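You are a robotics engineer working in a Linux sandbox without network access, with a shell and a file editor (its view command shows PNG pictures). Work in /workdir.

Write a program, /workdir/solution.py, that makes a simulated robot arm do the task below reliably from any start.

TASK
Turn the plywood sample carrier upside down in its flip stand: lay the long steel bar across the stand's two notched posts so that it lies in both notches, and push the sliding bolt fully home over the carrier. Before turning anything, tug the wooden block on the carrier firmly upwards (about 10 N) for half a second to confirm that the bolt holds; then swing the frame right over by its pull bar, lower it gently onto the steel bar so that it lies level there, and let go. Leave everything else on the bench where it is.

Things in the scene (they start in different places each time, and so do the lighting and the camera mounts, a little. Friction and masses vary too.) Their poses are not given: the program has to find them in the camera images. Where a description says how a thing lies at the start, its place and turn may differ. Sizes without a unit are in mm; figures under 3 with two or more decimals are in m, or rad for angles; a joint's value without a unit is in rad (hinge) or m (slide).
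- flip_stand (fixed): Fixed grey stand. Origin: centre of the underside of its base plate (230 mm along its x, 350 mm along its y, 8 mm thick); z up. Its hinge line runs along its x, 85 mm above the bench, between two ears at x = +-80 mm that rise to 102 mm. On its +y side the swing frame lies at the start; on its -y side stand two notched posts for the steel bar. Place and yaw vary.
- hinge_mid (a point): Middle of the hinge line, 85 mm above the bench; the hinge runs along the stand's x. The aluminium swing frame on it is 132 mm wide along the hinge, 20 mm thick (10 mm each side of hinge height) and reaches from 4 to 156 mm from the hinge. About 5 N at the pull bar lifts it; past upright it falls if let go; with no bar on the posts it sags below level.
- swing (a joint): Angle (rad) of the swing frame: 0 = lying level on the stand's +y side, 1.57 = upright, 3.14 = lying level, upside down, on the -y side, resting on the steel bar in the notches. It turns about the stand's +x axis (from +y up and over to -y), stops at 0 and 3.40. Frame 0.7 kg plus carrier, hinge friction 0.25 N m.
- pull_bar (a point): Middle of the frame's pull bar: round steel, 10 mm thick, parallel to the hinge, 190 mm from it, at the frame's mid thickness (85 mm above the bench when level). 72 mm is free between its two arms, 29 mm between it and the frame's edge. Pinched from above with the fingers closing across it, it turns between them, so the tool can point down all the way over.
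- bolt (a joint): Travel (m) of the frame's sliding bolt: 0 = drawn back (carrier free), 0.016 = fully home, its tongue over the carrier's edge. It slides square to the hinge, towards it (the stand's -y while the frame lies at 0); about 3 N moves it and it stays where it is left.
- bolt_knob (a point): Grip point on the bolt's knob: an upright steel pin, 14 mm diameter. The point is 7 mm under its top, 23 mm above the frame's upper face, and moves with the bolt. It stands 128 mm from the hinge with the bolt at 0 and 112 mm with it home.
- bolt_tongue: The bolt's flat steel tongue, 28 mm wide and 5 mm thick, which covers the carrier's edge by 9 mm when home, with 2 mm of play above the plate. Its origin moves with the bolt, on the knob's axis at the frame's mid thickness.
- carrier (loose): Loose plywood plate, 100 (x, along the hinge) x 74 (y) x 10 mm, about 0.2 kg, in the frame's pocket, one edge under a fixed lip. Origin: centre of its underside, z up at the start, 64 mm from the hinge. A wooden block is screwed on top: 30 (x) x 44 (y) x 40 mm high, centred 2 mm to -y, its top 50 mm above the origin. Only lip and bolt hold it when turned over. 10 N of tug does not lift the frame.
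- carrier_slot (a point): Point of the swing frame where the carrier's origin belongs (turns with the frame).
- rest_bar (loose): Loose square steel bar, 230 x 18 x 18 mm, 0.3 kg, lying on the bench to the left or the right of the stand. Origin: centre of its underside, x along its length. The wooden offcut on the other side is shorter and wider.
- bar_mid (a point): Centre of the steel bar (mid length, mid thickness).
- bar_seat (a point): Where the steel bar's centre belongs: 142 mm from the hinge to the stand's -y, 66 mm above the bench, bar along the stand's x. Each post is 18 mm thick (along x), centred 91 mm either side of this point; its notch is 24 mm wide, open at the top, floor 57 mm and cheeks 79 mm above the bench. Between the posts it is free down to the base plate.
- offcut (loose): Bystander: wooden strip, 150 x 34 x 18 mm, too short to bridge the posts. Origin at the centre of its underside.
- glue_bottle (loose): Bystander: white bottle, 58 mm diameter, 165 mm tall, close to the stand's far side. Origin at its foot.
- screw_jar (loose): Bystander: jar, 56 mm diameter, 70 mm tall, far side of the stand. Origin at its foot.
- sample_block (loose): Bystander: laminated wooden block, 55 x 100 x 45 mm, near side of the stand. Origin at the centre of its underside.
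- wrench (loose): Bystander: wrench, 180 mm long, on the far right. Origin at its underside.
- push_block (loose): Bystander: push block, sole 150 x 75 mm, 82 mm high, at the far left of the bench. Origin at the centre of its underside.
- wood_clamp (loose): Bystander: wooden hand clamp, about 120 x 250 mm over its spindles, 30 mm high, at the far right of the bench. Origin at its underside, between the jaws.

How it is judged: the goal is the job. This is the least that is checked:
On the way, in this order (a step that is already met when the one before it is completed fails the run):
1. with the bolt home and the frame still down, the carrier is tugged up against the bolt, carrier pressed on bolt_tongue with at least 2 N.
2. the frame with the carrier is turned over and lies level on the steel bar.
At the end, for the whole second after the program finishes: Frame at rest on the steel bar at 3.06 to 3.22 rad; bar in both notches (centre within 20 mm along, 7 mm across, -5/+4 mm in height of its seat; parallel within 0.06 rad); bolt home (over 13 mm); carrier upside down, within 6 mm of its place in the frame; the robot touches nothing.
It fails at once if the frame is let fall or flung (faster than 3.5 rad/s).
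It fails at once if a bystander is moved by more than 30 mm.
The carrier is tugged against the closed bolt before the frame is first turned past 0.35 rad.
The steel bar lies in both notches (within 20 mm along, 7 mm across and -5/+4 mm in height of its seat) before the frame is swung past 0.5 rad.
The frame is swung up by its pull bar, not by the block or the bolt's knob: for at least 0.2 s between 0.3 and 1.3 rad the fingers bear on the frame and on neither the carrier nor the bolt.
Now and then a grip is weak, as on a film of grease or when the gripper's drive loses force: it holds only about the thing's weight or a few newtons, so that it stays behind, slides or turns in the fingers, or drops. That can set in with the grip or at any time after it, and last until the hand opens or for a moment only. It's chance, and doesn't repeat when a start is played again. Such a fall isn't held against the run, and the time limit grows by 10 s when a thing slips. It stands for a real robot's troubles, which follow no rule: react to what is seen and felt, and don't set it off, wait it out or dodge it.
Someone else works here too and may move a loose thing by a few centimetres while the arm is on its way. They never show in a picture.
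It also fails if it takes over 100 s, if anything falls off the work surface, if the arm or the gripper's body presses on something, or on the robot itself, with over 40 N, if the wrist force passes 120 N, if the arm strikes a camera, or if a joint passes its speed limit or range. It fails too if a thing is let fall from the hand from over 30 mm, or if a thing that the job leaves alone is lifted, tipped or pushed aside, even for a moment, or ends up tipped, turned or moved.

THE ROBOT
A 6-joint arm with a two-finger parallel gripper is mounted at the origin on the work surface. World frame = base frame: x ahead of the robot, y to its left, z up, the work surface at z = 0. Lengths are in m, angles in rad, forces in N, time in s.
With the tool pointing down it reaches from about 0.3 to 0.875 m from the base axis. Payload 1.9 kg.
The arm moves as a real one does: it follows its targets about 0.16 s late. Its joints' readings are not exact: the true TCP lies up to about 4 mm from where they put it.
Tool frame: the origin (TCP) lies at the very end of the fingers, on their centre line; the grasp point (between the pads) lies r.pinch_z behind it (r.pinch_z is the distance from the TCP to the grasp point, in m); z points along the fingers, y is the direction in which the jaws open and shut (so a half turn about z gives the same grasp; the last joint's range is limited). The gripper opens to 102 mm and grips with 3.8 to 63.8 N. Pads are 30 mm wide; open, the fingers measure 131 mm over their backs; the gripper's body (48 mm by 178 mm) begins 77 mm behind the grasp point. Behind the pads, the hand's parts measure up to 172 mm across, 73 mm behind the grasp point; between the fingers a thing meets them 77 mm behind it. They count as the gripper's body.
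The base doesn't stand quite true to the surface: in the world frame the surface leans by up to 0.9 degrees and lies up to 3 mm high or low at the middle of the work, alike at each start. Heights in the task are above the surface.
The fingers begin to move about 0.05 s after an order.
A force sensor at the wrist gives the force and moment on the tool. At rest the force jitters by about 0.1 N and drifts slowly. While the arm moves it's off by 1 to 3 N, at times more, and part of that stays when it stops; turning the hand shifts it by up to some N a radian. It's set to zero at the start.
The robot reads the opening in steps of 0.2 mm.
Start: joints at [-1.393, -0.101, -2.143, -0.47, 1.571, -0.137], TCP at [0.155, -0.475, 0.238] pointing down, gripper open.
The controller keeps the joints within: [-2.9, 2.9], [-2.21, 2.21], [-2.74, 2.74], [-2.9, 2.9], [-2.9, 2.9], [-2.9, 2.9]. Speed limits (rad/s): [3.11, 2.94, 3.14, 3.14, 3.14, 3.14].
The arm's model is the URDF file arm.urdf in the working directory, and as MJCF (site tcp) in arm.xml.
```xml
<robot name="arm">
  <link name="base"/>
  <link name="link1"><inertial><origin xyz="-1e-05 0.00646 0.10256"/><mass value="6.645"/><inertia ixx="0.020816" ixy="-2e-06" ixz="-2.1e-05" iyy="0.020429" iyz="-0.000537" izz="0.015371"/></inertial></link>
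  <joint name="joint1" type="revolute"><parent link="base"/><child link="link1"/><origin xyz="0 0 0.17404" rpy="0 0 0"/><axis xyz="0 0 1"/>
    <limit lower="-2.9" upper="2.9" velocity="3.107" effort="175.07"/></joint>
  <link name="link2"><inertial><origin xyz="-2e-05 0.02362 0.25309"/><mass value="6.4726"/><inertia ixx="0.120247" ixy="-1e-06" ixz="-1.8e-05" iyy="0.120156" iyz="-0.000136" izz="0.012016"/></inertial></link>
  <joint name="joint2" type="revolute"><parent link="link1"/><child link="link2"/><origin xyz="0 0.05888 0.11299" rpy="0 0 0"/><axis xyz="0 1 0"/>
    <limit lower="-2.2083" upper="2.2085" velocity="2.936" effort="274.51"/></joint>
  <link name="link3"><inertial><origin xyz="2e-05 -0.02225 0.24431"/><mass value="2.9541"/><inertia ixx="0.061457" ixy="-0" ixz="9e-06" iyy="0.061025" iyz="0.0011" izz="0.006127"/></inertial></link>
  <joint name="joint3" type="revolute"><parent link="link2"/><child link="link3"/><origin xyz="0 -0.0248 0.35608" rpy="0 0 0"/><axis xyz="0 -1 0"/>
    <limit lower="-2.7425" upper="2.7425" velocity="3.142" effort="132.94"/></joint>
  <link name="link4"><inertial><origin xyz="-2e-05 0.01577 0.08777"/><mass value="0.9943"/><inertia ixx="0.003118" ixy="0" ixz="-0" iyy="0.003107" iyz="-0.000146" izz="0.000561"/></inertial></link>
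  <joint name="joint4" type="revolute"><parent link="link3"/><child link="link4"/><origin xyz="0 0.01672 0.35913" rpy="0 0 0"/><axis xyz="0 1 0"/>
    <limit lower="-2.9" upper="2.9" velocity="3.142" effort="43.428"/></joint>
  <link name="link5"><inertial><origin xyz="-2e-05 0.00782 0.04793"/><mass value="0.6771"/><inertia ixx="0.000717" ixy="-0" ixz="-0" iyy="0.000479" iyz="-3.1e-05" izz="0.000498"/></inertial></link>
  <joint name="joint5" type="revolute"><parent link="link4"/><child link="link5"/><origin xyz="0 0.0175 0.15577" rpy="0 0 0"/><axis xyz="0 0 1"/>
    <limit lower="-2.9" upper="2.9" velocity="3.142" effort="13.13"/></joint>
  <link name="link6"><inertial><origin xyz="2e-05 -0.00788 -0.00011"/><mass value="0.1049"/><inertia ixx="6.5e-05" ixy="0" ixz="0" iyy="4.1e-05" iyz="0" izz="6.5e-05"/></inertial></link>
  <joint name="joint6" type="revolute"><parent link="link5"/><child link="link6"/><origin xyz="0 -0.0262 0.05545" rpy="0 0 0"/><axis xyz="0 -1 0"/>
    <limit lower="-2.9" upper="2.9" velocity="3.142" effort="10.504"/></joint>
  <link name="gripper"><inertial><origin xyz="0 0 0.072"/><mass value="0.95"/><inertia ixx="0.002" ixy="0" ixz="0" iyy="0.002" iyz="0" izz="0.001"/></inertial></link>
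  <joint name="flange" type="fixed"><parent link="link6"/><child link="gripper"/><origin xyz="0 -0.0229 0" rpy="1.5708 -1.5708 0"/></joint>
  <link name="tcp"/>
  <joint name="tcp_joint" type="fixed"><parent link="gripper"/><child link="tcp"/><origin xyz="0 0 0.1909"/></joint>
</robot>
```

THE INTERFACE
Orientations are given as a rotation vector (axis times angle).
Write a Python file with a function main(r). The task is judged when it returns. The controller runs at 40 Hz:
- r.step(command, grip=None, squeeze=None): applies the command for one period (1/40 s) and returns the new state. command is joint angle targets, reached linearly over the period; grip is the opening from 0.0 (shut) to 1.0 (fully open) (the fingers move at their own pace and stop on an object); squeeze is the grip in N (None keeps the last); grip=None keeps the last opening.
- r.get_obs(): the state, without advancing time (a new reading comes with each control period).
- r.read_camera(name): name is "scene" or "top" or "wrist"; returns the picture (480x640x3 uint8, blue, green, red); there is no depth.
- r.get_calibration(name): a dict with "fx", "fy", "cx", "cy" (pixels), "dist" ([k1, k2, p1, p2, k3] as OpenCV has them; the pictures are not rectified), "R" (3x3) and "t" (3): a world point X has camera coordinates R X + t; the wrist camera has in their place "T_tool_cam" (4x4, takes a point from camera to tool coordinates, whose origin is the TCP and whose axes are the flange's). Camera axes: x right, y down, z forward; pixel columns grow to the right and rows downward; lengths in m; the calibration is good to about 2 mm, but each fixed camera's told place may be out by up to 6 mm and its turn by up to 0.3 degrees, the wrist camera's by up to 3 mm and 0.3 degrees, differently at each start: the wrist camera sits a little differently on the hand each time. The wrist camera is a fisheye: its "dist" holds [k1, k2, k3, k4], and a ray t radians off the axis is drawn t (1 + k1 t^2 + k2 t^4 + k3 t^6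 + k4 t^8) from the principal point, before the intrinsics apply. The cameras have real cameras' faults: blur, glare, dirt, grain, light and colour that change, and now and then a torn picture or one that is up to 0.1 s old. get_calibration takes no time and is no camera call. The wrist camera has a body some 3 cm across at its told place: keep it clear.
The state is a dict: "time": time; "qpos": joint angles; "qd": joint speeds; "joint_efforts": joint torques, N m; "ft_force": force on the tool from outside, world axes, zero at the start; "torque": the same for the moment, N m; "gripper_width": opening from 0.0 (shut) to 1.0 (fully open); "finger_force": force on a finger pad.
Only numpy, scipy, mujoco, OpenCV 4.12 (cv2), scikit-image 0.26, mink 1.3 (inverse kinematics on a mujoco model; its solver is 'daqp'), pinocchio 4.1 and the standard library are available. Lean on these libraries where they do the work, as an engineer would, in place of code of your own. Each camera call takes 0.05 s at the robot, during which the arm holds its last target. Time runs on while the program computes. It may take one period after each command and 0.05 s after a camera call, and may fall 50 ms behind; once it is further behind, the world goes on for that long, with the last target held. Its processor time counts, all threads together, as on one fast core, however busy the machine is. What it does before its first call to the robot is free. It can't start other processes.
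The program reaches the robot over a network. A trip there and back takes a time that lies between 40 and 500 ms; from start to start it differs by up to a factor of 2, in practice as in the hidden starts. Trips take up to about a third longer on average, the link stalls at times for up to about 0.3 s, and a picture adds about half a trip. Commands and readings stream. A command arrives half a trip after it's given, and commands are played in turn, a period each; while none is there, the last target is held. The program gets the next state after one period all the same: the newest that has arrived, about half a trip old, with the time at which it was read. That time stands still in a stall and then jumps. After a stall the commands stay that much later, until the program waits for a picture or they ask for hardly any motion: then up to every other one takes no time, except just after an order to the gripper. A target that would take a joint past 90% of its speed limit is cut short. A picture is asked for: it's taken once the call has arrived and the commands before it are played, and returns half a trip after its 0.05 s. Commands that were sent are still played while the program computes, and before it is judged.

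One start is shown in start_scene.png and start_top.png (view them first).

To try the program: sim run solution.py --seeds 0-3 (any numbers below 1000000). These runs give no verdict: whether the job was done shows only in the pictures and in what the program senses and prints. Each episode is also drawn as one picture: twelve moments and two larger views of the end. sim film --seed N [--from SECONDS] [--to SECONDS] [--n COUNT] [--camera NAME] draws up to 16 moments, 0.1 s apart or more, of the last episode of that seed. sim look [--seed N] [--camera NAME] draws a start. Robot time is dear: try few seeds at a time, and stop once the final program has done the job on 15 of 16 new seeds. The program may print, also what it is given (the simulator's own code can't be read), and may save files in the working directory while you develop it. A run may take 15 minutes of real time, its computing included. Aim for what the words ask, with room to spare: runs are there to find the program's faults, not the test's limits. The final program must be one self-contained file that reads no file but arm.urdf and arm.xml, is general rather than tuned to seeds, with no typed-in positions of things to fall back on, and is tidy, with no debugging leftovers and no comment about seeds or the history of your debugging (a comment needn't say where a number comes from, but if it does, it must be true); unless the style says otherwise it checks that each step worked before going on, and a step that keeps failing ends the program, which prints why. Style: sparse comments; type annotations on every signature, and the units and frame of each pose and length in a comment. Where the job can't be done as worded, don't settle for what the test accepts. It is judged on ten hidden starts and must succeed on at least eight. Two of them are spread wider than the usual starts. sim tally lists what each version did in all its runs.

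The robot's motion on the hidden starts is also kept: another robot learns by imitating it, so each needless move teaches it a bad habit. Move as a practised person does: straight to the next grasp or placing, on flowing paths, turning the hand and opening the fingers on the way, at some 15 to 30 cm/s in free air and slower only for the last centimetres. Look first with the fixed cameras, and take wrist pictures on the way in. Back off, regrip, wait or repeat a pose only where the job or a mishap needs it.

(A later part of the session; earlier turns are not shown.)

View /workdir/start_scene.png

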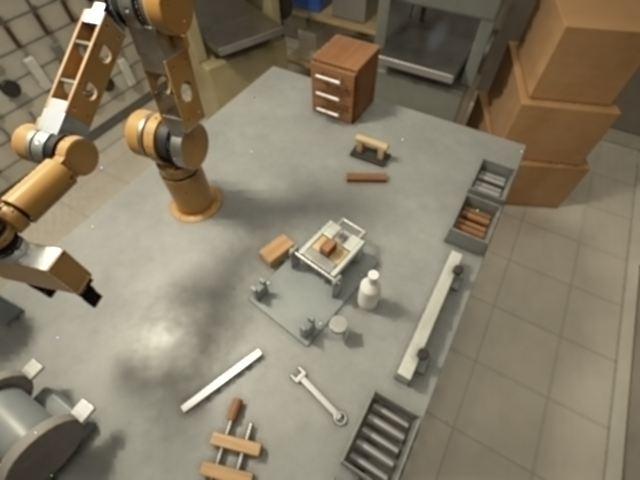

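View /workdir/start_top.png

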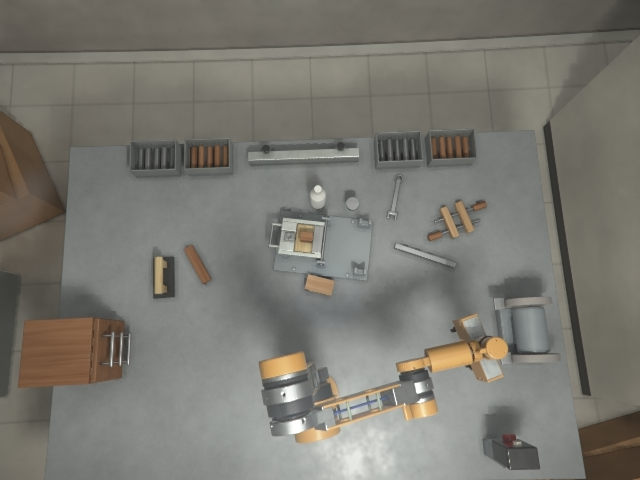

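```bash
cd /workdir && for c in wrist scene; do f=$(sim film --seed 1003 --from 6 --to 13.5 --n 16 --camera $c | grep -o '[^ ]*\.png'); cp $f pics/k_$c.png; done; grep -n "def hand_shape" -A22 solution.py
```

View /workdir/pics/k_wrist.png

View /workdir/pics/k_scene.png

```bash
cd /workdir && sed -n 1,330p solution.py
```

```bash
cd /workdir && sed -n 330,640p solution.py
```

```text
173:def hand_shape(opening: float) -> list[Solid]:
174-    """The gripper's body and fingers at an opening (m), tool frame."""
175-    pad = 500 * opening  # mm
176-    fingers = [box((-17, 17), side * (pad + np.array(y)), z)
177-               for side in (-1, 1) for y, z in (((-1, 11), (-28, 1)), ((3, 18), (-90, -28)))]
178-    return [box((-24, 24), (-89, 89), (-190, -84.5)), *fingers]
179-
180-
181-# ---------------------------------------------------------------- vision
182-
183-LOCKED = 1e-5  # an uncertainty (m or rad) so small that a fit leaves that coordinate alone
184-
185-
186-@dataclass
187-class View:
188-    """A picture and the camera that took it."""
189-
190-    picture: Array
191-    calibration: dict[str, Any]
192-    camera: Array  # camera pose, m, world frame
193-    blockers: list[Solid] = field(default_factory=list)  # world frame
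194-    earlier: View | None = None  # from the same place; a search discounts the edges already in it
195-
```

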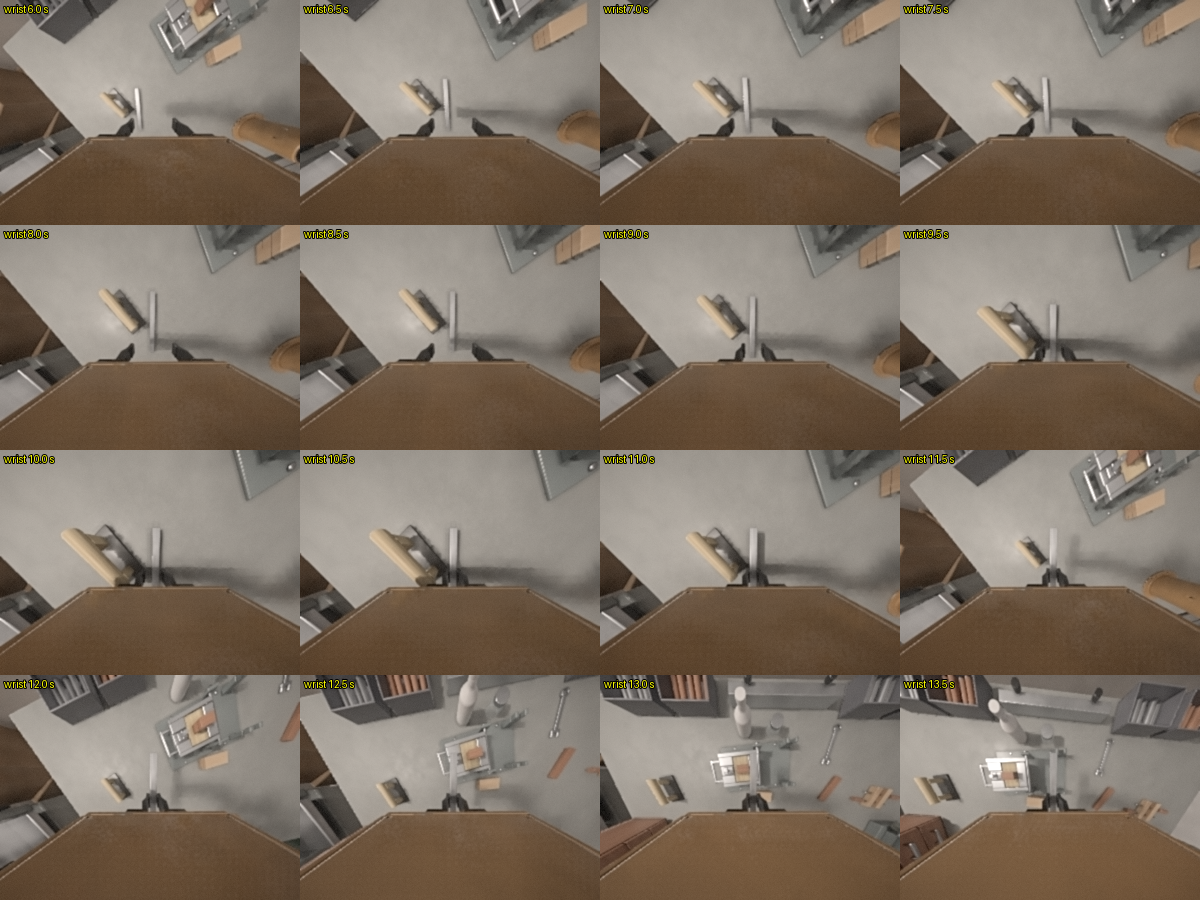

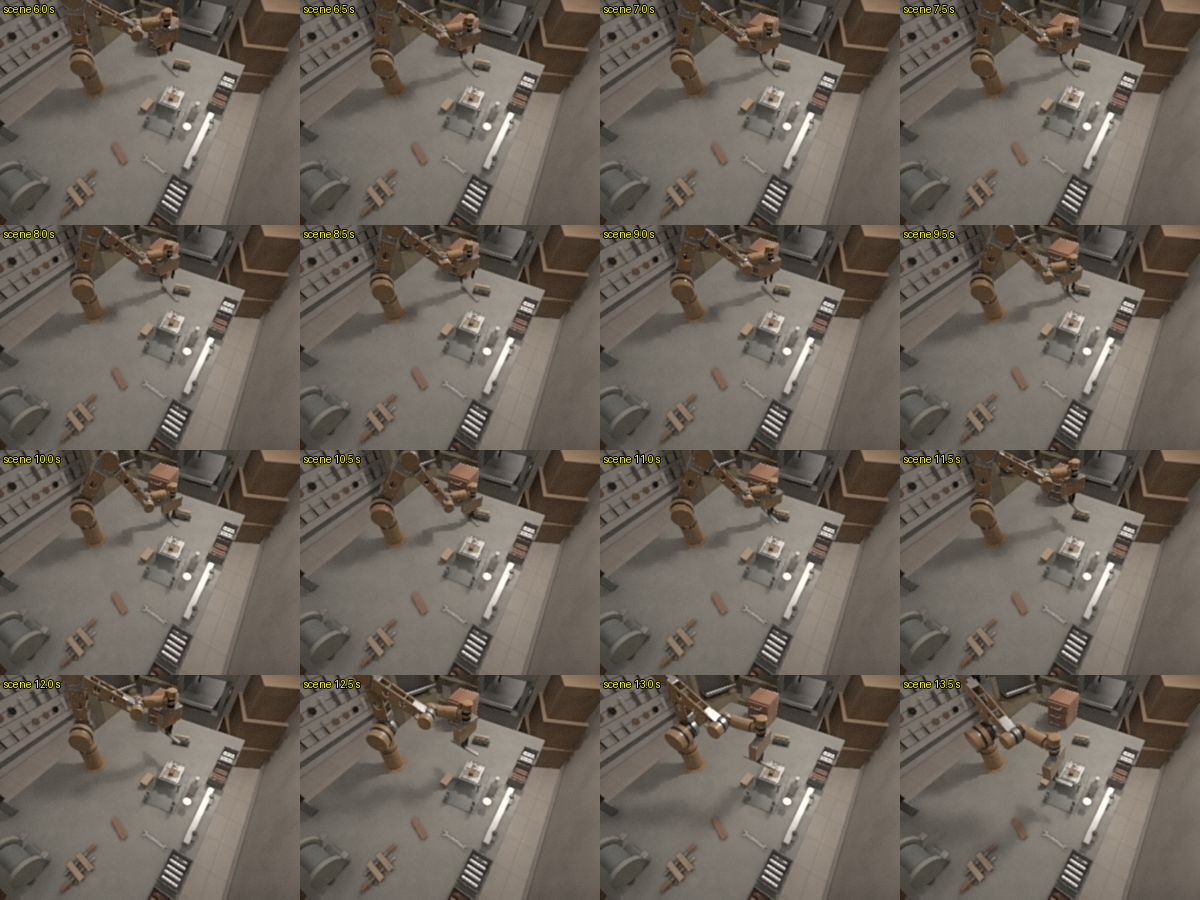

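```text
"""Lay the rest bar, close and test the bolt, and turn the flip stand's frame over.

Lengths are in m, angles in rad, forces in N and times in s unless a comment says otherwise.
A pose is a 4x4 matrix. Frames:
  world: the robot's base.
  stand: origin on the bench under the middle of the hinge, x along the hinge, z up.
  bar:   origin at the centre of the steel bar's underside, x along its length, z up.
  tool:  origin at the TCP, z along the fingers, y along the jaws' travel.
"""
from __future__ import annotations

import itertools
from collections import deque
from dataclasses import dataclass, field, replace
from typing import Any, Callable, Sequence

import cv2
import mink
import mujoco
import numpy as np
from scipy.ndimage import gaussian_filter1d, maximum_filter1d
from scipy.spatial.transform import Rotation
from skimage.feature import peak_local_max

Array = np.ndarray
Floats = Sequence[float] | Array
Outline = tuple[Array, Array]  # edge points (m, model's frame) and their directions
Fit = tuple[float, Array]  # agreement with the pictures (0 to 1) and pose (m, world frame)

# Lengths in m, stand frame.
HINGE_Z = 0.085
PULL_RADIUS = 0.190
PULL_THICKNESS = 0.010
SEAT_Y = -0.142
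NOTCH_FLOOR_Z = 0.057
CHEEK_TOP_Z = 0.079
KNOB_HOME_Y = 0.112
KNOB_TOP_Z = 0.125
KNOB_THICKNESS = 0.014
BLOCK_Y = 0.062
BLOCK_TOP_Z = 0.131
BLOCK_LENGTH = 0.044
# Lengths in m, bar frame.
BAR_LENGTH = 0.230
BAR_SIDE = 0.018
# Length in m, tool frame.
JAW_SPAN = 0.102

TRIES = 5
FIXED_CAMERAS = ("top", "scene")


class StepFailed(Exception):
    """A step of the job could not be done."""


# ---------------------------------------------------------------- geometry


def pose(position: Floats = (0, 0, 0), rotvec: Floats = (0, 0, 0)) -> Array:
    """Pose from a position (m) and a rotation vector (rad), both in the parent frame."""
    matrix = np.eye(4)
    matrix[:3, :3] = cv2.Rodrigues(np.asarray(rotvec, float))[0]
    matrix[:3, 3] = position
    return matrix


def transform(frame: Array, points: Array) -> Array:
    """Points (m) taken from a frame to its parent."""
    return points @ frame[:3, :3].T + frame[:3, 3]


def yaw_of(frame: Array) -> float:
    """Heading (rad) of a frame's x axis in its parent."""
    return float(np.arctan2(frame[1, 0], frame[0, 0]))


def levelled(frame: Array) -> Array:
    """A pose (m, world frame) without its tilt."""
    return pose(frame[:3, 3], (0, 0, yaw_of(frame)))


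@dataclass
class Solid:
    """A box, or a cylinder along its own x axis."""

    frame: Array  # pose of the centre in the model's frame, m
    half: Array  # half sizes, m, own frame
    round: bool = False

    def placed(self, parent: Array) -> Solid:
        """The solid in the frame in which the pose `parent` (m) is given."""
        return Solid(parent @ self.frame, self.half, self.round)

    def edges(self, eye: Array, spacing: float) -> Outline:
        """Edge points `spacing` m apart and their directions; these and the eye in the model's frame, m."""
        points, directions = [], []
        for axis in range(1 if self.round else 3):
            count = max(1, round(2 * self.half[axis] / spacing))
            line = np.outer((2 * np.arange(count) + 1) / count - 1, np.eye(3)[axis] * self.half)
            if self.round:
                _, y, z = (eye - self.frame[:3, 3]) @ self.frame[:3, :3]
                offsets = np.outer((-1, 1), (0, -z, y)) * self.half[1] / np.hypot(y, z)
            else:
                offsets = np.roll([(0, 1, 1), (0, 1, -1), (0, -1, 1), (0, -1, -1)], axis, 1) * self.half
            points.append((offsets[:, None] + line).reshape(-1, 3))
            directions.append(np.tile(np.eye(3)[axis], (len(points[-1]), 1)))
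        if self.round:
            turn = np.linspace(0, 2 * np.pi, max(4, round(2 * np.pi * self.half[1] / spacing)), endpoint=False)
            points.append(np.c_[np.ones_like(turn), np.cos(turn), np.sin(turn)] * self.half)
            directions.append(np.c_[np.zeros_like(turn), -np.sin(turn), np.cos(turn)])
        return transform(self.frame, np.vstack(points)), np.vstack(directions) @ self.frame[:3, :3].T

    def hides(self, eye: Array, points: Array) -> Array:
        """Which points it hides from the eye (both m, model's frame)."""
        start = (eye - self.frame[:3, 3]) @ self.frame[:3, :3]
        rays = self.frame[:3, :3].T @ (points - eye).T + 1e-12
        core = self.half * ((1, 0.7, 0.7) if self.round else 1) - 2e-4
        low, high = (-core - start)[:, None] / rays, (core - start)[:, None] / rays
        enter, leave = np.minimum(low, high).max(0), np.maximum(low, high).min(0)
        return (enter < leave) & (enter < 1) & (leave > 0)


def box(x: Floats, y: Floats, z: Floats, round_: bool = False) -> Solid:
    """Solid from its extents in mm, model's frame."""
    extents = np.array([x, y, z], float) / 1000
    return Solid(pose(extents.mean(1)), np.ptp(extents, axis=1) / 2, round_)


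def pin(x: float, y: float, z: Floats, radius: float) -> Solid:
    """Upright cylinder; mm, model's frame."""
    centre = np.array([x, y, np.mean(z)]) / 1000
    return Solid(pose(centre, (0, -np.pi / 2, 0)), np.array([np.ptp(z) / 2, radius, radius]) / 1000, True)


def both_sides(x: Floats, y: Floats, z: Floats) -> list[Solid]:
    """A box and its mirror image in x; mm, model's frame."""
    return [box(x, y, z), box(np.negative(x), y, z)]


# Shapes in mm: stand frame with the swing frame at 0, and bar frame for BAR.
BASE = [
    box((-115, 115), (-175, 175), (0, 8)),
    box((-76, 76), (-5.5, 5.5), (79.5, 90.5), True),
    *both_sides((75.5, 84.5), (-16, 16), (8, 102)),
    *both_sides((82, 100), (-164, -120), (8, 57)),
    *both_sides((82, 100), (-164, -154), (57, 79)),
    *both_sides((82, 100), (-130, -120), (57, 79)),
    *(pin(x, y, (8, 13), 5.5) for x in (-103, 103) for y in (-100, 100)),
]
SWING_FRAME = [
    *both_sides((54, 66), (4, 156), (75, 95)),
    *both_sides((19, 54), (103.5, 156), (75, 95)),
    box((-19, 19), (103.5, 156), (75, 90)),
    box((-54, 54), (4, 39), (92, 95)),
    box((-54, 54), (4, 24), (75, 92)),
    *both_sides((42, 54), (24, 103.5), (75, 81)),
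    *both_sides((36, 44), (156, 194), (80.5, 89.5)),
    box((-49, 49), (185, 195), (80, 90), True),
]
CARRIER = [box((-50, 50), (27, 101), (81, 91)), box((-15, 15), (40, 84), (91, 131))]
BOLT = [pin(0, 128, (98, 125), 7), box((-14, 14), (108, 144), (93, 98))]
STAND = BASE + SWING_FRAME + CARRIER
BAR = [box((-115, 115), (-8.7, 8.7), (0, 18))]  # narrowed for its bevelled edges


def swung(angle: float) -> list[Solid]:
    """Swing frame and carrier at a swing angle (rad), stand frame."""
    turn = pose((0, 0, HINGE_Z), (angle, 0, 0)) @ pose((0, 0, -HINGE_Z))
    return [solid.placed(turn) for solid in SWING_FRAME + CARRIER]


def hand_shape(opening: float) -> list[Solid]:
    """The gripper's body and fingers at an opening (m), tool frame."""
    pad = 500 * opening  # mm
    fingers = [box((-17, 17), side * (pad + np.array(y)), z)
               for side in (-1, 1) for y, z in (((-1, 11), (-28, 1)), ((3, 18), (-90, -28)))]
    return [box((-24, 24), (-89, 89), (-190, -84.5)), *fingers]


# ---------------------------------------------------------------- vision

LOCKED = 1e-5  # an uncertainty (m or rad) so small that a fit leaves that coordinate alone


@dataclass
class View:
    """A picture and the camera that took it."""

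    picture: Array
    calibration: dict[str, Any]
    camera: Array  # camera pose, m, world frame
    blockers: list[Solid] = field(default_factory=list)  # world frame
    earlier: View | None = None  # from the same place; a search discounts the edges already in it

    def __post_init__(self) -> None:
        # The square root evens out contrast between the dark and the bright parts.
        self.tone = cv2.GaussianBlur(np.sqrt(self.picture.astype(np.float32) + 4), (0, 0), 0.7)
        steps = np.linalg.norm(self.tone[40:320:4, 1::4] - self.tone[40:320:4, ::4], axis=2)
        self.noise = max(float(np.median(steps)), 0.04)

    def project(self, points: Array) -> Array:
        """Pixels of points (m, world frame)."""
        c = self.calibration
        matrix = np.array([[c["fx"], 0, c["cx"]], [0, c["fy"], c["cy"]], [0, 0, 1]])
        distortion = np.asarray(c["dist"], float)
        local = (points - self.camera[:3, 3]) @ self.camera[:3, :3]
        local[:, 2] = np.maximum(local[:, 2], 0.01)
        if "T_tool_cam" in c:
            return cv2.fisheye.distortPoints((local[:, :2] / local[:, 2:])[None], matrix, distortion)[0]
        return cv2.projectPoints(local, np.zeros(3), np.zeros(3), matrix, distortion)[0][:, 0]

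    def outline(self, model: list[Solid], at: Array, spacing: float) -> Outline:
        """Visible edge points (m, model's frame) and directions of a model posed `at` (m, world frame)."""
        to_model = np.linalg.inv(at)
        eye = transform(to_model, self.camera[:3, 3])
        points, directions = map(np.vstack, zip(*(solid.edges(eye, spacing) for solid in model)))
        pixels = self.project(transform(at, points))
        seen = np.all((pixels > 4) & (pixels < np.array(self.picture.shape[1::-1]) - 5), axis=1)
        for solid in model + [blocker.placed(to_model) for blocker in self.blockers]:
            seen &= ~solid.hides(eye, points)
        return points[seen], directions[seen]

    def plan(self, corner: Array, shape: Array, cell: float) -> Array:
        """The picture laid on a level grid of `cell` m that starts at `corner` (m, world frame)."""
        stride = 6
        rows, columns = ((np.arange(-1, n // stride + 2) + 0.5) * stride - 0.5 for n in shape)
        nodes = np.stack(np.meshgrid(rows, columns, 0, indexing="ij"), -1).reshape(-1, 3)
        pixels = self.project(corner + nodes * cell).reshape(len(rows), len(columns), 2).astype(np.float32)
        pixels = cv2.resize(pixels, None, fx=stride, fy=stride)[stride:stride + shape[0], stride:stride + shape[1]]
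        return cv2.remap(self.tone, pixels, None, cv2.INTER_LINEAR, borderMode=cv2.BORDER_REPLICATE)


class EdgeMatch:
    """The picture edges that lie within `reach` pixels of a model's outline."""

    def __init__(self, view: View, outline: Outline, at: Array, reach: int) -> None:
        # outline: m, model's frame; at: the model's pose, m, world frame.
        points, directions = outline
        small = 1e-4
        nudged = [points, points + small * directions]
        nudged += [transform(pose(twist[:3], twist[3:]), points) for twist in small * np.eye(6)]
        pixels, ahead, *moved = view.project(transform(at, np.vstack(nudged))).reshape(8, -1, 2)
        along = (ahead - pixels) / (np.linalg.norm(ahead - pixels, axis=1, keepdims=True) + 1e-12)
        across = along[:, ::-1] * (1, -1)
        self.jacobian = np.einsum("knc,nc->nk", np.array(moved) - pixels, across) / small

        offsets = np.arange(-reach - 1.5, reach + 2)
        line = pixels[:, None] + offsets[:, None] * across[:, None]
        profile = sum(
            cv2.remap(view.tone, (line + shift * along[:, None]).astype(np.float32), None, cv2.INTER_LINEAR,
                      borderMode=cv2.BORDER_REPLICATE)
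            for shift in (-1.5, 0, 1.5)) / 3
        slope = np.linalg.norm(np.diff(profile, axis=1), axis=2) + 1e-6
        before, peak, after = slope[:, :-2], slope[:, 1:-1], slope[:, 2:]
        is_peak = (peak > before) & (peak >= after)
        weight = is_peak * peak**2 / (peak**2 + (2.5 * view.noise) ** 2)
        weight *= np.sqrt(peak / maximum_filter1d(peak, 7, axis=1))
        place = np.arange(-reach, reach + 1) + is_peak * (after - before) / (2 * abs(2 * peak - before - after) + 1e-9)
        best = np.argsort(-weight, axis=1)[:, :5]
        self.weight = np.take_along_axis(weight, best, 1)
        self.offset = np.take_along_axis(place, best, 1)  # pixels

    def support(self, twist: Array, blur: float) -> Array:
        """How well each edge agrees, within `blur` pixels, with the model moved by `twist` (m, rad, own frame)."""
        return self.weight * np.exp(-0.5 * ((self.offset - (self.jacobian @ twist)[:, None]) / blur) ** 2)


def agreement(views: list[View], model: list[Solid], at: Array) -> float:
    """Share of the outline of a model posed `at` (m, world frame) that lies near picture edges."""
    support: list[float] = []
    for view in views:
        outline = view.outline(model, at, 0.008)
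        if len(outline[0]):
            support.extend(EdgeMatch(view, outline, at, 6).support(np.zeros(6), 2.0).max(1))
    return float(np.sum(support) / max(len(support), 20))


def fit(outlines: list[tuple[View, Outline]], guess: Array, spread: Floats) -> Fit:
    """Agreement and pose (m, world frame) of outlines fitted to picture edges near the pose `guess`.

    `spread` is the guess's uncertainty along (m) and about (rad) the model's own axes.
    """
    outlines = [(view, outline) for view, outline in outlines if len(outline[0]) >= 12]
    if not outlines:
        return 0.0, guess
    prior = np.diag(4 / np.square(spread))
    at, total = guess, np.zeros(6)
    for reach, blurs in ((9, np.geomspace(3.5, 1.2, 10)), (4, np.geomspace(1.4, 0.7, 10))):
        matches = [EdgeMatch(view, outline, at, reach) for view, outline in outlines]
        twist = np.zeros(6)
        for blur in blurs:
            normal, target = prior.copy(), -prior @ total
            for match in matches:
                share = match.support(twist, blur)
                share /= (share.sum(1, keepdims=True) + 0.25) * blur**2
                normal += match.jacobian.T * share.sum(1) @ match.jacobian
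                target += match.jacobian.T @ (share * match.offset).sum(1)
            twist = np.linalg.solve(normal, target)
        at, total = at @ pose(twist[:3], twist[3:]), total + twist
    return float(np.concatenate([match.support(twist, 1.0).max(1) for match in matches]).mean()), at


def best_fit(views: list[View], model: list[Solid], guesses: list[Array], spread: Floats, spacing: float) -> Fit:
    """The best of the fits that start from several poses (m, world frame), with edge points `spacing` m apart."""
    fits = [fit([(view, view.outline(model, guess, spacing)) for view in views], guess, spread) for guess in guesses]
    return max(fits, key=lambda result: result[0], default=(0.0, np.eye(4)))


def refit(view: View, outline: Outline, at: Array, shifts: Sequence[Floats], spread: Floats) -> Fit:
    """The best fit of an outline from the pose `at` (m, world frame) moved by each shift (m, model's frame)."""
    return max((fit([(view, outline)], at @ pose(shift), spread) for shift in shifts), key=lambda result: result[0])


def edge_field(view: View, plan: Array) -> Array:
    """Edge direction in a plan as a doubled-angle vector, of length near 1 on clear edges."""
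    down, right = (cv2.Scharr(plan, -1, *order, scale=1 / 32) for order in ((0, 1), (1, 0)))
    xx, yy, xy = (cv2.GaussianBlur(cv2.transform(product, np.ones((1, 3))), (0, 0), 0.8)
                  for product in (down * down, right * right, down * right))
    energy = xx + yy
    scale = 0.7 * energy + 0.3 * cv2.dilate(energy, np.ones((5, 5))) + (1.5 * view.noise) ** 2
    return np.dstack([(xx - yy) / scale, 2 * xy / scale])


def woodiness(plan: Array) -> Array:
    """0 where a plan has the bench's grey, up to 1 where it has the colour of wood."""
    warmth = (plan[..., 2] - plan[..., 0]) / (plan[..., 2] + plan[..., 0])
    return np.clip((warmth - np.median(warmth) - 0.04) / 0.05, 0, 1)
```

```text

def search(views: list[View], model: list[Solid], centre: Array, span: Floats, yaws: Array, cell: float,
           count: int, allowed: Callable[[Array], Array] | None = None) -> list[Fit]:
    """The best level placings of the stand or the bar around the pose `centre` (m, world frame).

    Tries shifts of up to `span` (m, world x and y) in steps of `cell` m, and turns `yaws` (rad).
    `allowed` says which places (m, world frame) count.
    """
    is_bar = model is BAR
    height, radius = (BAR_SIDE, 0.155) if is_bar else (HINGE_Z, 0.235)  # m, model's frame
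    shifts, margin = np.ceil(np.divide(span, cell)).astype(int), int(radius / cell)
    middle = centre[:3, 3] + (0, 0, height)
    turned = [pose(centre[:3, 3], (0, 0, yaw)) @ pose(-centre[:3, 3]) @ centre for yaw in yaws]
    scores = np.zeros((len(yaws), *(2 * shifts + 1)), np.float32)
    for view in views:
        eye = view.camera[:3, 3]
        area = middle - np.append(shifts + margin, 0) * cell, 2 * (shifts + margin) + 1, cell
        plan = view.plan(*area)
        edges = edge_field(view, plan)
        if view.earlier:
            edges -= edge_field(view.earlier, view.earlier.plan(*area))
        if is_bar:
            edges *= 1 - cv2.dilate(woodiness(plan), np.ones((3, 3)))[..., None]
        for index, at in enumerate(turned):
            if is_bar:
                points, directions, weights = bar_pattern(cell)
            elif index % 8 == 0:
                points, directions = view.outline(model, at, 0.005)
                weights = np.full(len(points), 1 / max(len(points), 1))
            rays = transform(at, np.array([points, points + 1e-3 * directions])) - eye
            here, ahead = (eye + rays * (middle[2] - eye[2]) / rays[..., 2:] - middle)[..., :2] / cell
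            doubled = 2 * np.arctan2(*(ahead - here).T[::-1])
            template = np.zeros((2 * margin + 1, 2 * margin + 1, 2), np.float32)
            cells = np.clip(np.rint(here).astype(int) + margin, 0, 2 * margin)
            np.add.at(template, tuple(cells.T), -weights[:, None] * np.c_[np.cos(doubled), np.sin(doubled)])
            score = cv2.matchTemplate(edges, template, cv2.TM_CCORR)
            # Two cameras' calibrations disagree by a few cells.
            scores[index] += cv2.blur(cv2.dilate(score, np.ones((5, 5))), (3, 3)) if len(views) > 1 else score
    grid = np.stack(np.meshgrid(*(np.arange(-n, n + 1) * cell for n in shifts), 0.0, indexing="ij"), -1)[:, :, 0]
    best = scores.max(0) / len(views) * (allowed(centre[:3, 3] + grid) if allowed else 1)
    peaks = peak_local_max(best, min_distance=4, num_peaks=count, threshold_rel=0.5, exclude_border=False)
    return [(float(best[i, j]), pose(grid[i, j]) @ turned[scores[:, i, j].argmax()]) for i, j in peaks]


def bar_pattern(spacing: float) -> tuple[Array, Array, Array]:
    """Points (m, bar frame), directions and weights of the bar's top edges; edges that run on count against it."""
    along = np.arange(-0.150, 0.150, spacing)
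    along -= along.mean()
    sides = np.array([(x, y, BAR_SIDE) for x in along for y in (-BAR_SIDE / 2, BAR_SIDE / 2)])
    ends = np.array([(x, y, BAR_SIDE) for x in (-BAR_LENGTH / 2, BAR_LENGTH / 2) for y in (-0.004, 0, 0.004)])
    on_bar = abs(sides[:, 0]) < BAR_LENGTH / 2
    weights = np.r_[np.where(on_bar, 0.85, -1.2) / on_bar.sum(), np.full(len(ends), 0.15 / len(ends))]
    return np.vstack([sides, ends]), np.repeat(np.eye(3)[:2], (len(sides), len(ends)), 0), weights


def within_reach(places: Array) -> Array:
    """Which places (m, world frame) the tool reaches pointing down."""
    distance = np.linalg.norm(places[..., :2], axis=-1)
    return (distance > 0.3) & (distance < 0.875)


def find_stand(views: list[View]) -> Array | None:
    """Rough pose of the stand (m, world frame) from the fixed cameras."""
    found = search(views, STAND, pose((0.58, 0, 0)), (0.28, 0.4), np.arange(-1, 1.01, 0.05), 0.005, 1, within_reach)
    return found[0][1] if found and found[0][0] > 0.18 else None


def find_bars(views: list[View], stand: Array) -> list[Array]:
    """Likely poses of the bar on the bench, best first, given the stand's pose (all m, world frame)."""

    def beside_stand(places: Array) -> Array:
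        local = transform(np.linalg.inv(stand), places)[..., :2]
        return within_reach(places) & np.any(abs(local) > (0.135, 0.195), axis=-1)

    bars: list[Array] = []
    yaws = np.arange(0, np.pi, 0.06)
    for score, bar in search(views, BAR, pose((0.52, 0, 0)), (0.28, 0.65), yaws, 0.004, 8, beside_stand):
        if score > 0.45 and all(np.linalg.norm(bar[:3, 3] - other[:3, 3]) > 0.08 for other in bars):
            bars.append(bar)
    return bars


def measure_stand(view: View, guess: Array) -> Array | None:
    """The stand's pose from a wrist picture and a rough pose (both m, world frame)."""
    spread = (0.01, 0.01, 0.01, 0.005, 0.02, 0.05)
    starts = search([view], STAND, guess, (0.03, 0.03), np.linspace(-0.075, 0.075, 7), 0.003, 2)
    score, stand = best_fit([view], STAND, [at for _, at in starts], spread, 0.005)
    if score > 0.3:
        shifts = [(0, 0, 0), (0, 0.004, 0), (0, -0.004, 0), (0.004, 0, 0), (-0.004, 0, 0)]
        score, stand = refit(view, view.outline(STAND, stand, 0.005), stand, shifts, spread)
    return stand if score > 0.45 else None


def centre_on_posts(view: View, stand: Array) -> Array:
    """The stand's pose (m, world frame), shifted level so that the notched posts alone fit best."""
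    points, directions = view.outline(BASE, stand, 0.003)
    posts = (points[:, 1] < -0.08) & (points[:, 2] > 0.009)
    score, centred = refit(view, (points[posts], directions[posts]), stand,
                           [(0, y, 0) for y in (-0.003, 0, 0.003)], (0.005, 0.005, *[LOCKED] * 4))
    return centred if score > 0.5 else stand


def measure_bar(view: View, guess: Array) -> Array | None:
    """Heading and rough place of a level bar from a wrist picture, near a guess (poses in m, world frame)."""
    found = search([view], BAR, guess, (0.08, 0.08), np.linspace(-0.54, 0.54, 37), 0.0025, 3)
    spread = (0.02, 0.02, LOCKED, LOCKED, LOCKED, 0.1)
    score, bar = best_fit([view], BAR, [at for score, at in found if score > 0.45], spread, 0.003)
    if score > 0.3:
        shifts = [(0, y, 0) for y in np.linspace(-0.018, 0.018, 9)]
        score, bar = refit(view, view.outline(BAR, bar, 0.003), bar, shifts, spread)
    return bar if score > 0.55 else None


def range_bar(view: View, bar: Array) -> Array | None:
    """A level bar's exact pose from a rough one (both m, world frame); None unless both its ends show.

    Four sharp edges tell the bar from its shadow, and its apparent length gives its height.
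    """
    eye = view.camera[:3, 3]
    along, across = np.arange(-0.14, 0.14, 0.0005), np.arange(-0.033, 0.033, 0.0005)  # m, bar frame
    grid = np.stack(np.meshgrid(along, across, BAR_SIDE, indexing="ij"), -1)[:, :, 0]
    pixels = view.project(transform(bar, grid.reshape(-1, 3))).reshape(len(along), -1, 2).astype(np.float32)
    patch = cv2.remap(view.tone, pixels, None, cv2.INTER_LINEAR, borderMode=cv2.BORDER_REPLICATE)

    sides = np.linalg.norm(np.gradient(cv2.blur(patch, (1, 21))[abs(along) < 0.09], axis=1), axis=2).mean(0)
    sides = maximum_filter1d(sides, 3) + 0.2 * sides
    sides = np.roll(sides, 17) * np.roll(sides, -17) * (abs(across) < 0.023)

    steps = np.linalg.norm(np.gradient(cv2.blur(patch, (25, 3)), axis=0), axis=2)
    # Shadows make edges beyond the ends, so an edge counts by how far it exceeds those just inside it.
    nearby = maximum_filter1d(steps, 17, axis=0)
    inside = np.where(along[:, None] > 0, np.roll(nearby, 13, 0), np.roll(nearby, -13, 0))
    ends = np.maximum(steps - 1.8 * inside, 0.02 * steps)
    column = np.argmax(sides * steps[along < -0.09].max(0) * steps[along > 0.09].max(0))

    near, far = (index.ravel() for index in np.meshgrid(np.flatnonzero(along < -0.09), np.flatnonzero(along > 0.09)))
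    scale = BAR_LENGTH / (along[far] - along[near])
    rise = (1 - scale) * (eye[2] - bar[2, 3] - BAR_SIDE)
    best = np.argmax(ends[near, column] * ends[far, column] * np.exp(-0.5 * (rise / 0.009) ** 2))
    tips = transform(bar, grid[[near[best], far[best]], column] + np.outer((-0.004, 0.004), (1, 0, 0)))
    if abs(rise[best]) > 0.012 or any(solid.hides(eye, tips).any() for solid in view.blockers):
        return None
    origin = eye + scale[best] * (tips.mean(0) - eye) - (0, 0, BAR_SIDE)
    # Too high only makes the grip shallow; too low would ram the fingers into the bench.
    origin[2] = max(origin[2], bar[2, 3] - 0.006)
    return pose(origin, (0, 0, yaw_of(bar)))


def find_fallen_bar(views: list[View], place: Array) -> list[Array]:
    """Likely poses of the bar after a fall at a place (all m, world frame), best first."""
    half_turn, turn = np.arange(0, np.pi, 0.07), np.arange(0, 2 * np.pi, 0.07)
    found = search(views, BAR, pose((*place[:2], 0)), (0.33, 0.33), half_turn, 0.004, 2)
    if not found or found[0][0] < 0.65:
        # It may lie or lean on something: height of its origin (m, world frame) and slope (rad).
        postures = [(height, 0.0) for height in (0.02, 0.04, 0.057, 0.079, 0.098, 0.128)]
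        postures += [(height, np.arcsin(2 * height / BAR_LENGTH)) for height in (0.015, 0.03, 0.045, 0.06, 0.075)]
        postures += [(0.07, 0.25), (0.09, 0.2), (0.115, 0.2), (0.12, 0.45)]
        for height, slope in postures:
            centre = pose((*place[:2], height), (0, slope, 0))
            found += search(views, BAR, centre, (0.16, 0.16), turn if slope else half_turn, 0.004, 2)
    found.sort(key=lambda result: -result[0])
    return [at for score, at in found[:6] if score > 0.8 * found[0][0]]


def measure_fallen_bar(views: list[View], guesses: list[Array]) -> Array | None:
    """The pose of the bar, however it lies, from two wrist pictures and rough poses (all m, world frame)."""
    loose = (0.03, 0.03, 0.03, 0.4, 0.3, 0.2)
    starts = [at @ pose((0, y, z)) for at in guesses for y in (-0.008, 0, 0.008) for z in (-0.012, 0, 0.012)]
    bar = best_fit(views, BAR, starts, loose, 0.003)[1]
    starts = [bar @ pose((x, 0, BAR_SIDE / 2), (roll, 0, 0)) @ pose((0, 0, -BAR_SIDE / 2))
              for x in np.linspace(-0.024, 0.024, 9) for roll in (-0.5, 0, 0.5)]
    score, bar = best_fit(views, BAR, starts, loose, 0.003)
    if score < 0.6:
        return None
    # Its roll is dropped: the closing fingers square it.
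    middle, slope = pose(transform(bar, np.array([0, 0, BAR_SIDE / 2])), (0, 0, yaw_of(bar))), -np.arcsin(bar[2, 0])
    to_origin = pose((0, 0, -BAR_SIDE / 2))
    ranged = range_bar(views[-1], middle @ to_origin) if abs(slope) < 0.03 else None
    return middle @ pose(rotvec=(0, slope, 0)) @ to_origin if ranged is None else ranged


def shows_bar_on_posts(view: View, stand: Array) -> bool:
    """Whether a wrist picture shows the bar across the posts, given the stand's pose (m, world frame)."""
    view = replace(view, blockers=view.blockers + [solid.placed(stand) for solid in STAND])
    seat = stand @ pose((0, SEAT_Y, NOTCH_FLOOR_Z))
    return best_fit([view], BAR, [seat], (0.005, 0.002, LOCKED, LOCKED, LOCKED, 0.02), 0.003)[0] > 0.45


def measure_swing(view: View, stand: Array, angles: Floats) -> tuple[float, float]:
    """Agreement and swing angle (rad) of the best fit from several angles, given the stand's pose (m, world frame)."""
    results = []
    for angle in angles:
        score, at = best_fit([view], swung(angle), [stand], (0.005, 0.005, 0.005, 0.03, 0.02, 0.02), 0.005)
        pull_bar = np.array([0, PULL_RADIUS * np.cos(angle), HINGE_Z + PULL_RADIUS * np.sin(angle)])
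        _, y, z = transform(np.linalg.inv(stand) @ at, pull_bar)
        results.append((score, float(np.pi / 2 - np.arctan2(y, z - HINGE_Z))))
    return max(results)


def fit_camera_mount(picture: Array, calibration: dict[str, Any], opening: float) -> Fit:
    """The wrist camera's pose (m, tool frame) from the outline of the fingers at an opening (m)."""
    # The side of a finger that faces the camera: mm, tool frame with y from the pad's face.
    profile = np.array([(15, 3, 0), (15, 9.5, 0), (15, 9.5, -27.5), (15, 16.4, -47.9), (15, 16.4, -70)])
    profile = profile / 1000 + (0, opening / 2, 0)
    points, directions = [], []
    for side in (-1, 1):
        for start, end in itertools.pairwise(profile * (1, side, 1)):
            points.extend(np.linspace(start, end, 12)[2:-2])
            directions.extend([(end - start) / np.linalg.norm(end - start)] * 8)
    told = np.asarray(calibration["T_tool_cam"])
    shifts = [(x, y, 0) for x in (-0.002, 0.002) for y in (-0.003, 0, 0.003)]
    score, tool = refit(View(picture, calibration, told), (np.array(points), np.array(directions)), np.eye(4),
                        shifts, [0.004] * 3 + [0.005] * 3)
    return score, np.linalg.inv(tool) @ told


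# ---------------------------------------------------------------- motion

PERIOD = 1 / 40  # s
FAST, NEAR, SLOW, GENTLE, CREEP = 0.28, 0.12, 0.05, 0.035, 0.01  # m/s
ACCELERATION = 0.7  # m/s^2
TURN_RATE = 1.0  # rad/s, mean over a turn
JOINT_SPEED = 2.6  # rad/s
DOWN = pose(rotvec=(np.pi, 0, 0))  # the tool pointing down, in any frame with z up

Leg = tuple[Array, float]  # where to (m, world frame) and how fast (m/s)


def timed(points: Array, speeds: Array) -> Array:
    """A dense path (m, world frame) with speed limits (m/s), resampled to one point a period from rest to rest."""
    keep = np.r_[True, np.linalg.norm(np.diff(points, axis=0), axis=1) > 1e-7]
    points, limit = points[keep], speeds[keep] ** 2
    if len(points) < 4:
        return points[-1:]
    run = np.r_[0, np.cumsum(np.linalg.norm(np.diff(points, axis=0), axis=1))]
    bend = np.linalg.norm(np.gradient(np.gradient(points, run, axis=0), run, axis=0), axis=1)
    limit = np.minimum(limit, ACCELERATION / (bend + 1e-6))
    # Close to the base the joints must turn much faster for the same tool speed.
    limit = np.minimum(limit, np.interp(np.linalg.norm(points[:, :2], axis=1), (0.3, 0.42), (NEAR, FAST)) ** 2)
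    limit[[0, -1]] = 0
    ramp = 2 * ACCELERATION * run
    rising = np.minimum.accumulate(limit - ramp) + ramp
    falling = np.minimum.accumulate((limit + ramp)[::-1])[::-1] - ramp
    speed = np.sqrt(np.maximum(np.minimum(rising, falling), 0))
    times = np.r_[0, np.cumsum(2 * np.diff(run) / (speed[1:] + speed[:-1]))]
    ticks = np.arange(-2 * PERIOD, times[-1] + 4 * PERIOD, PERIOD)
    samples = np.column_stack([np.interp(ticks, times, axis) for axis in points.T])
    return gaussian_filter1d(samples, 1.5, axis=0, mode="nearest")


def rounded(start: Array, legs: list[Leg], blend: float) -> Array:
    """Timed path along straight legs from `start` (m, world frame), corners rounded over up to `blend` m."""
    corners = [start] + [goal for goal, _ in legs]
    share = np.linspace(0, 1, 60)[:, None]
    points, speeds = [], []
    for index, (corner, speed) in enumerate(legs):
        enter = leave = corner
        if index + 1 < len(legs):
            enter, leave = (corner + way * min(0.5, blend / (np.linalg.norm(way) + 1e-9))
                            for way in (corners[index] - corner, corners[index + 2] - corner))
        points += [start + share * (enter - start),
                   (1 - share) ** 2 * enter + 2 * share * (1 - share) * corner + share**2 * leave]
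        speeds += [speed] * 90 + [legs[min(index + 1, len(legs) - 1)][1]] * 30
        start = leave
    return timed(np.vstack(points), np.array(speeds))


class Arm:
    """Streams tool poses to the robot and keeps its latest readings."""

    def __init__(self, robot: Any) -> None:
        model = mujoco.MjModel.from_xml_path("arm.xml")
        model.jnt_range += (0.05, -0.05)  # rad of room for overshoot
        self.configuration = mink.Configuration(model)
        # At a joint's limit the hand tilts rather than miss its place.
        self.task = mink.FrameTask("tcp", "site", position_cost=1.0, orientation_cost=0.03)
        self.robot = robot
        self.state = robot.get_obs()
        self.fresh = True
        self.joints = np.array(self.state["qpos"])
        self.target = self.tool()  # commanded tool pose, m, world frame
        self.mount = np.asarray(robot.get_calibration("wrist")["T_tool_cam"])  # wrist camera's pose, m, tool frame
        self.orders: dict[str, float] = {}
        self.wrenches: deque[Array] = deque([np.zeros(6)], maxlen=3)
        self.tare = np.zeros(6)

    def tool(self, ahead: float = 0.0) -> Array:
        """Measured tool pose (m, world frame), carried on for `ahead` s at the measured joint speeds."""
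        self.configuration.update(np.array(self.state["qpos"]) + ahead * np.array(self.state["qd"]))
        return self.configuration.get_transform_frame_to_world("tcp", "site").as_matrix()

    def opening(self) -> float:
        """Measured opening, m."""
        return self.state["gripper_width"] * JAW_SPAN

    def load(self) -> Array:
        """Force (N) and moment (N m) on the tool since the last `zero`, world frame."""
        return np.mean(self.wrenches, axis=0) - self.tare

    def zero(self) -> None:
        self.tare = np.mean(self.wrenches, axis=0)

    def order(self, opening: float | None = None, squeeze: float | None = None) -> None:
        """Have the next command set the opening (m) or the squeeze (N)."""
        if opening is not None:
            self.orders["grip"] = opening / JAW_SPAN
        if squeeze is not None:
            self.orders["squeeze"] = squeeze

    def send(self, target: Array) -> None:
        """Command a tool pose (m, world frame) for one period."""
```

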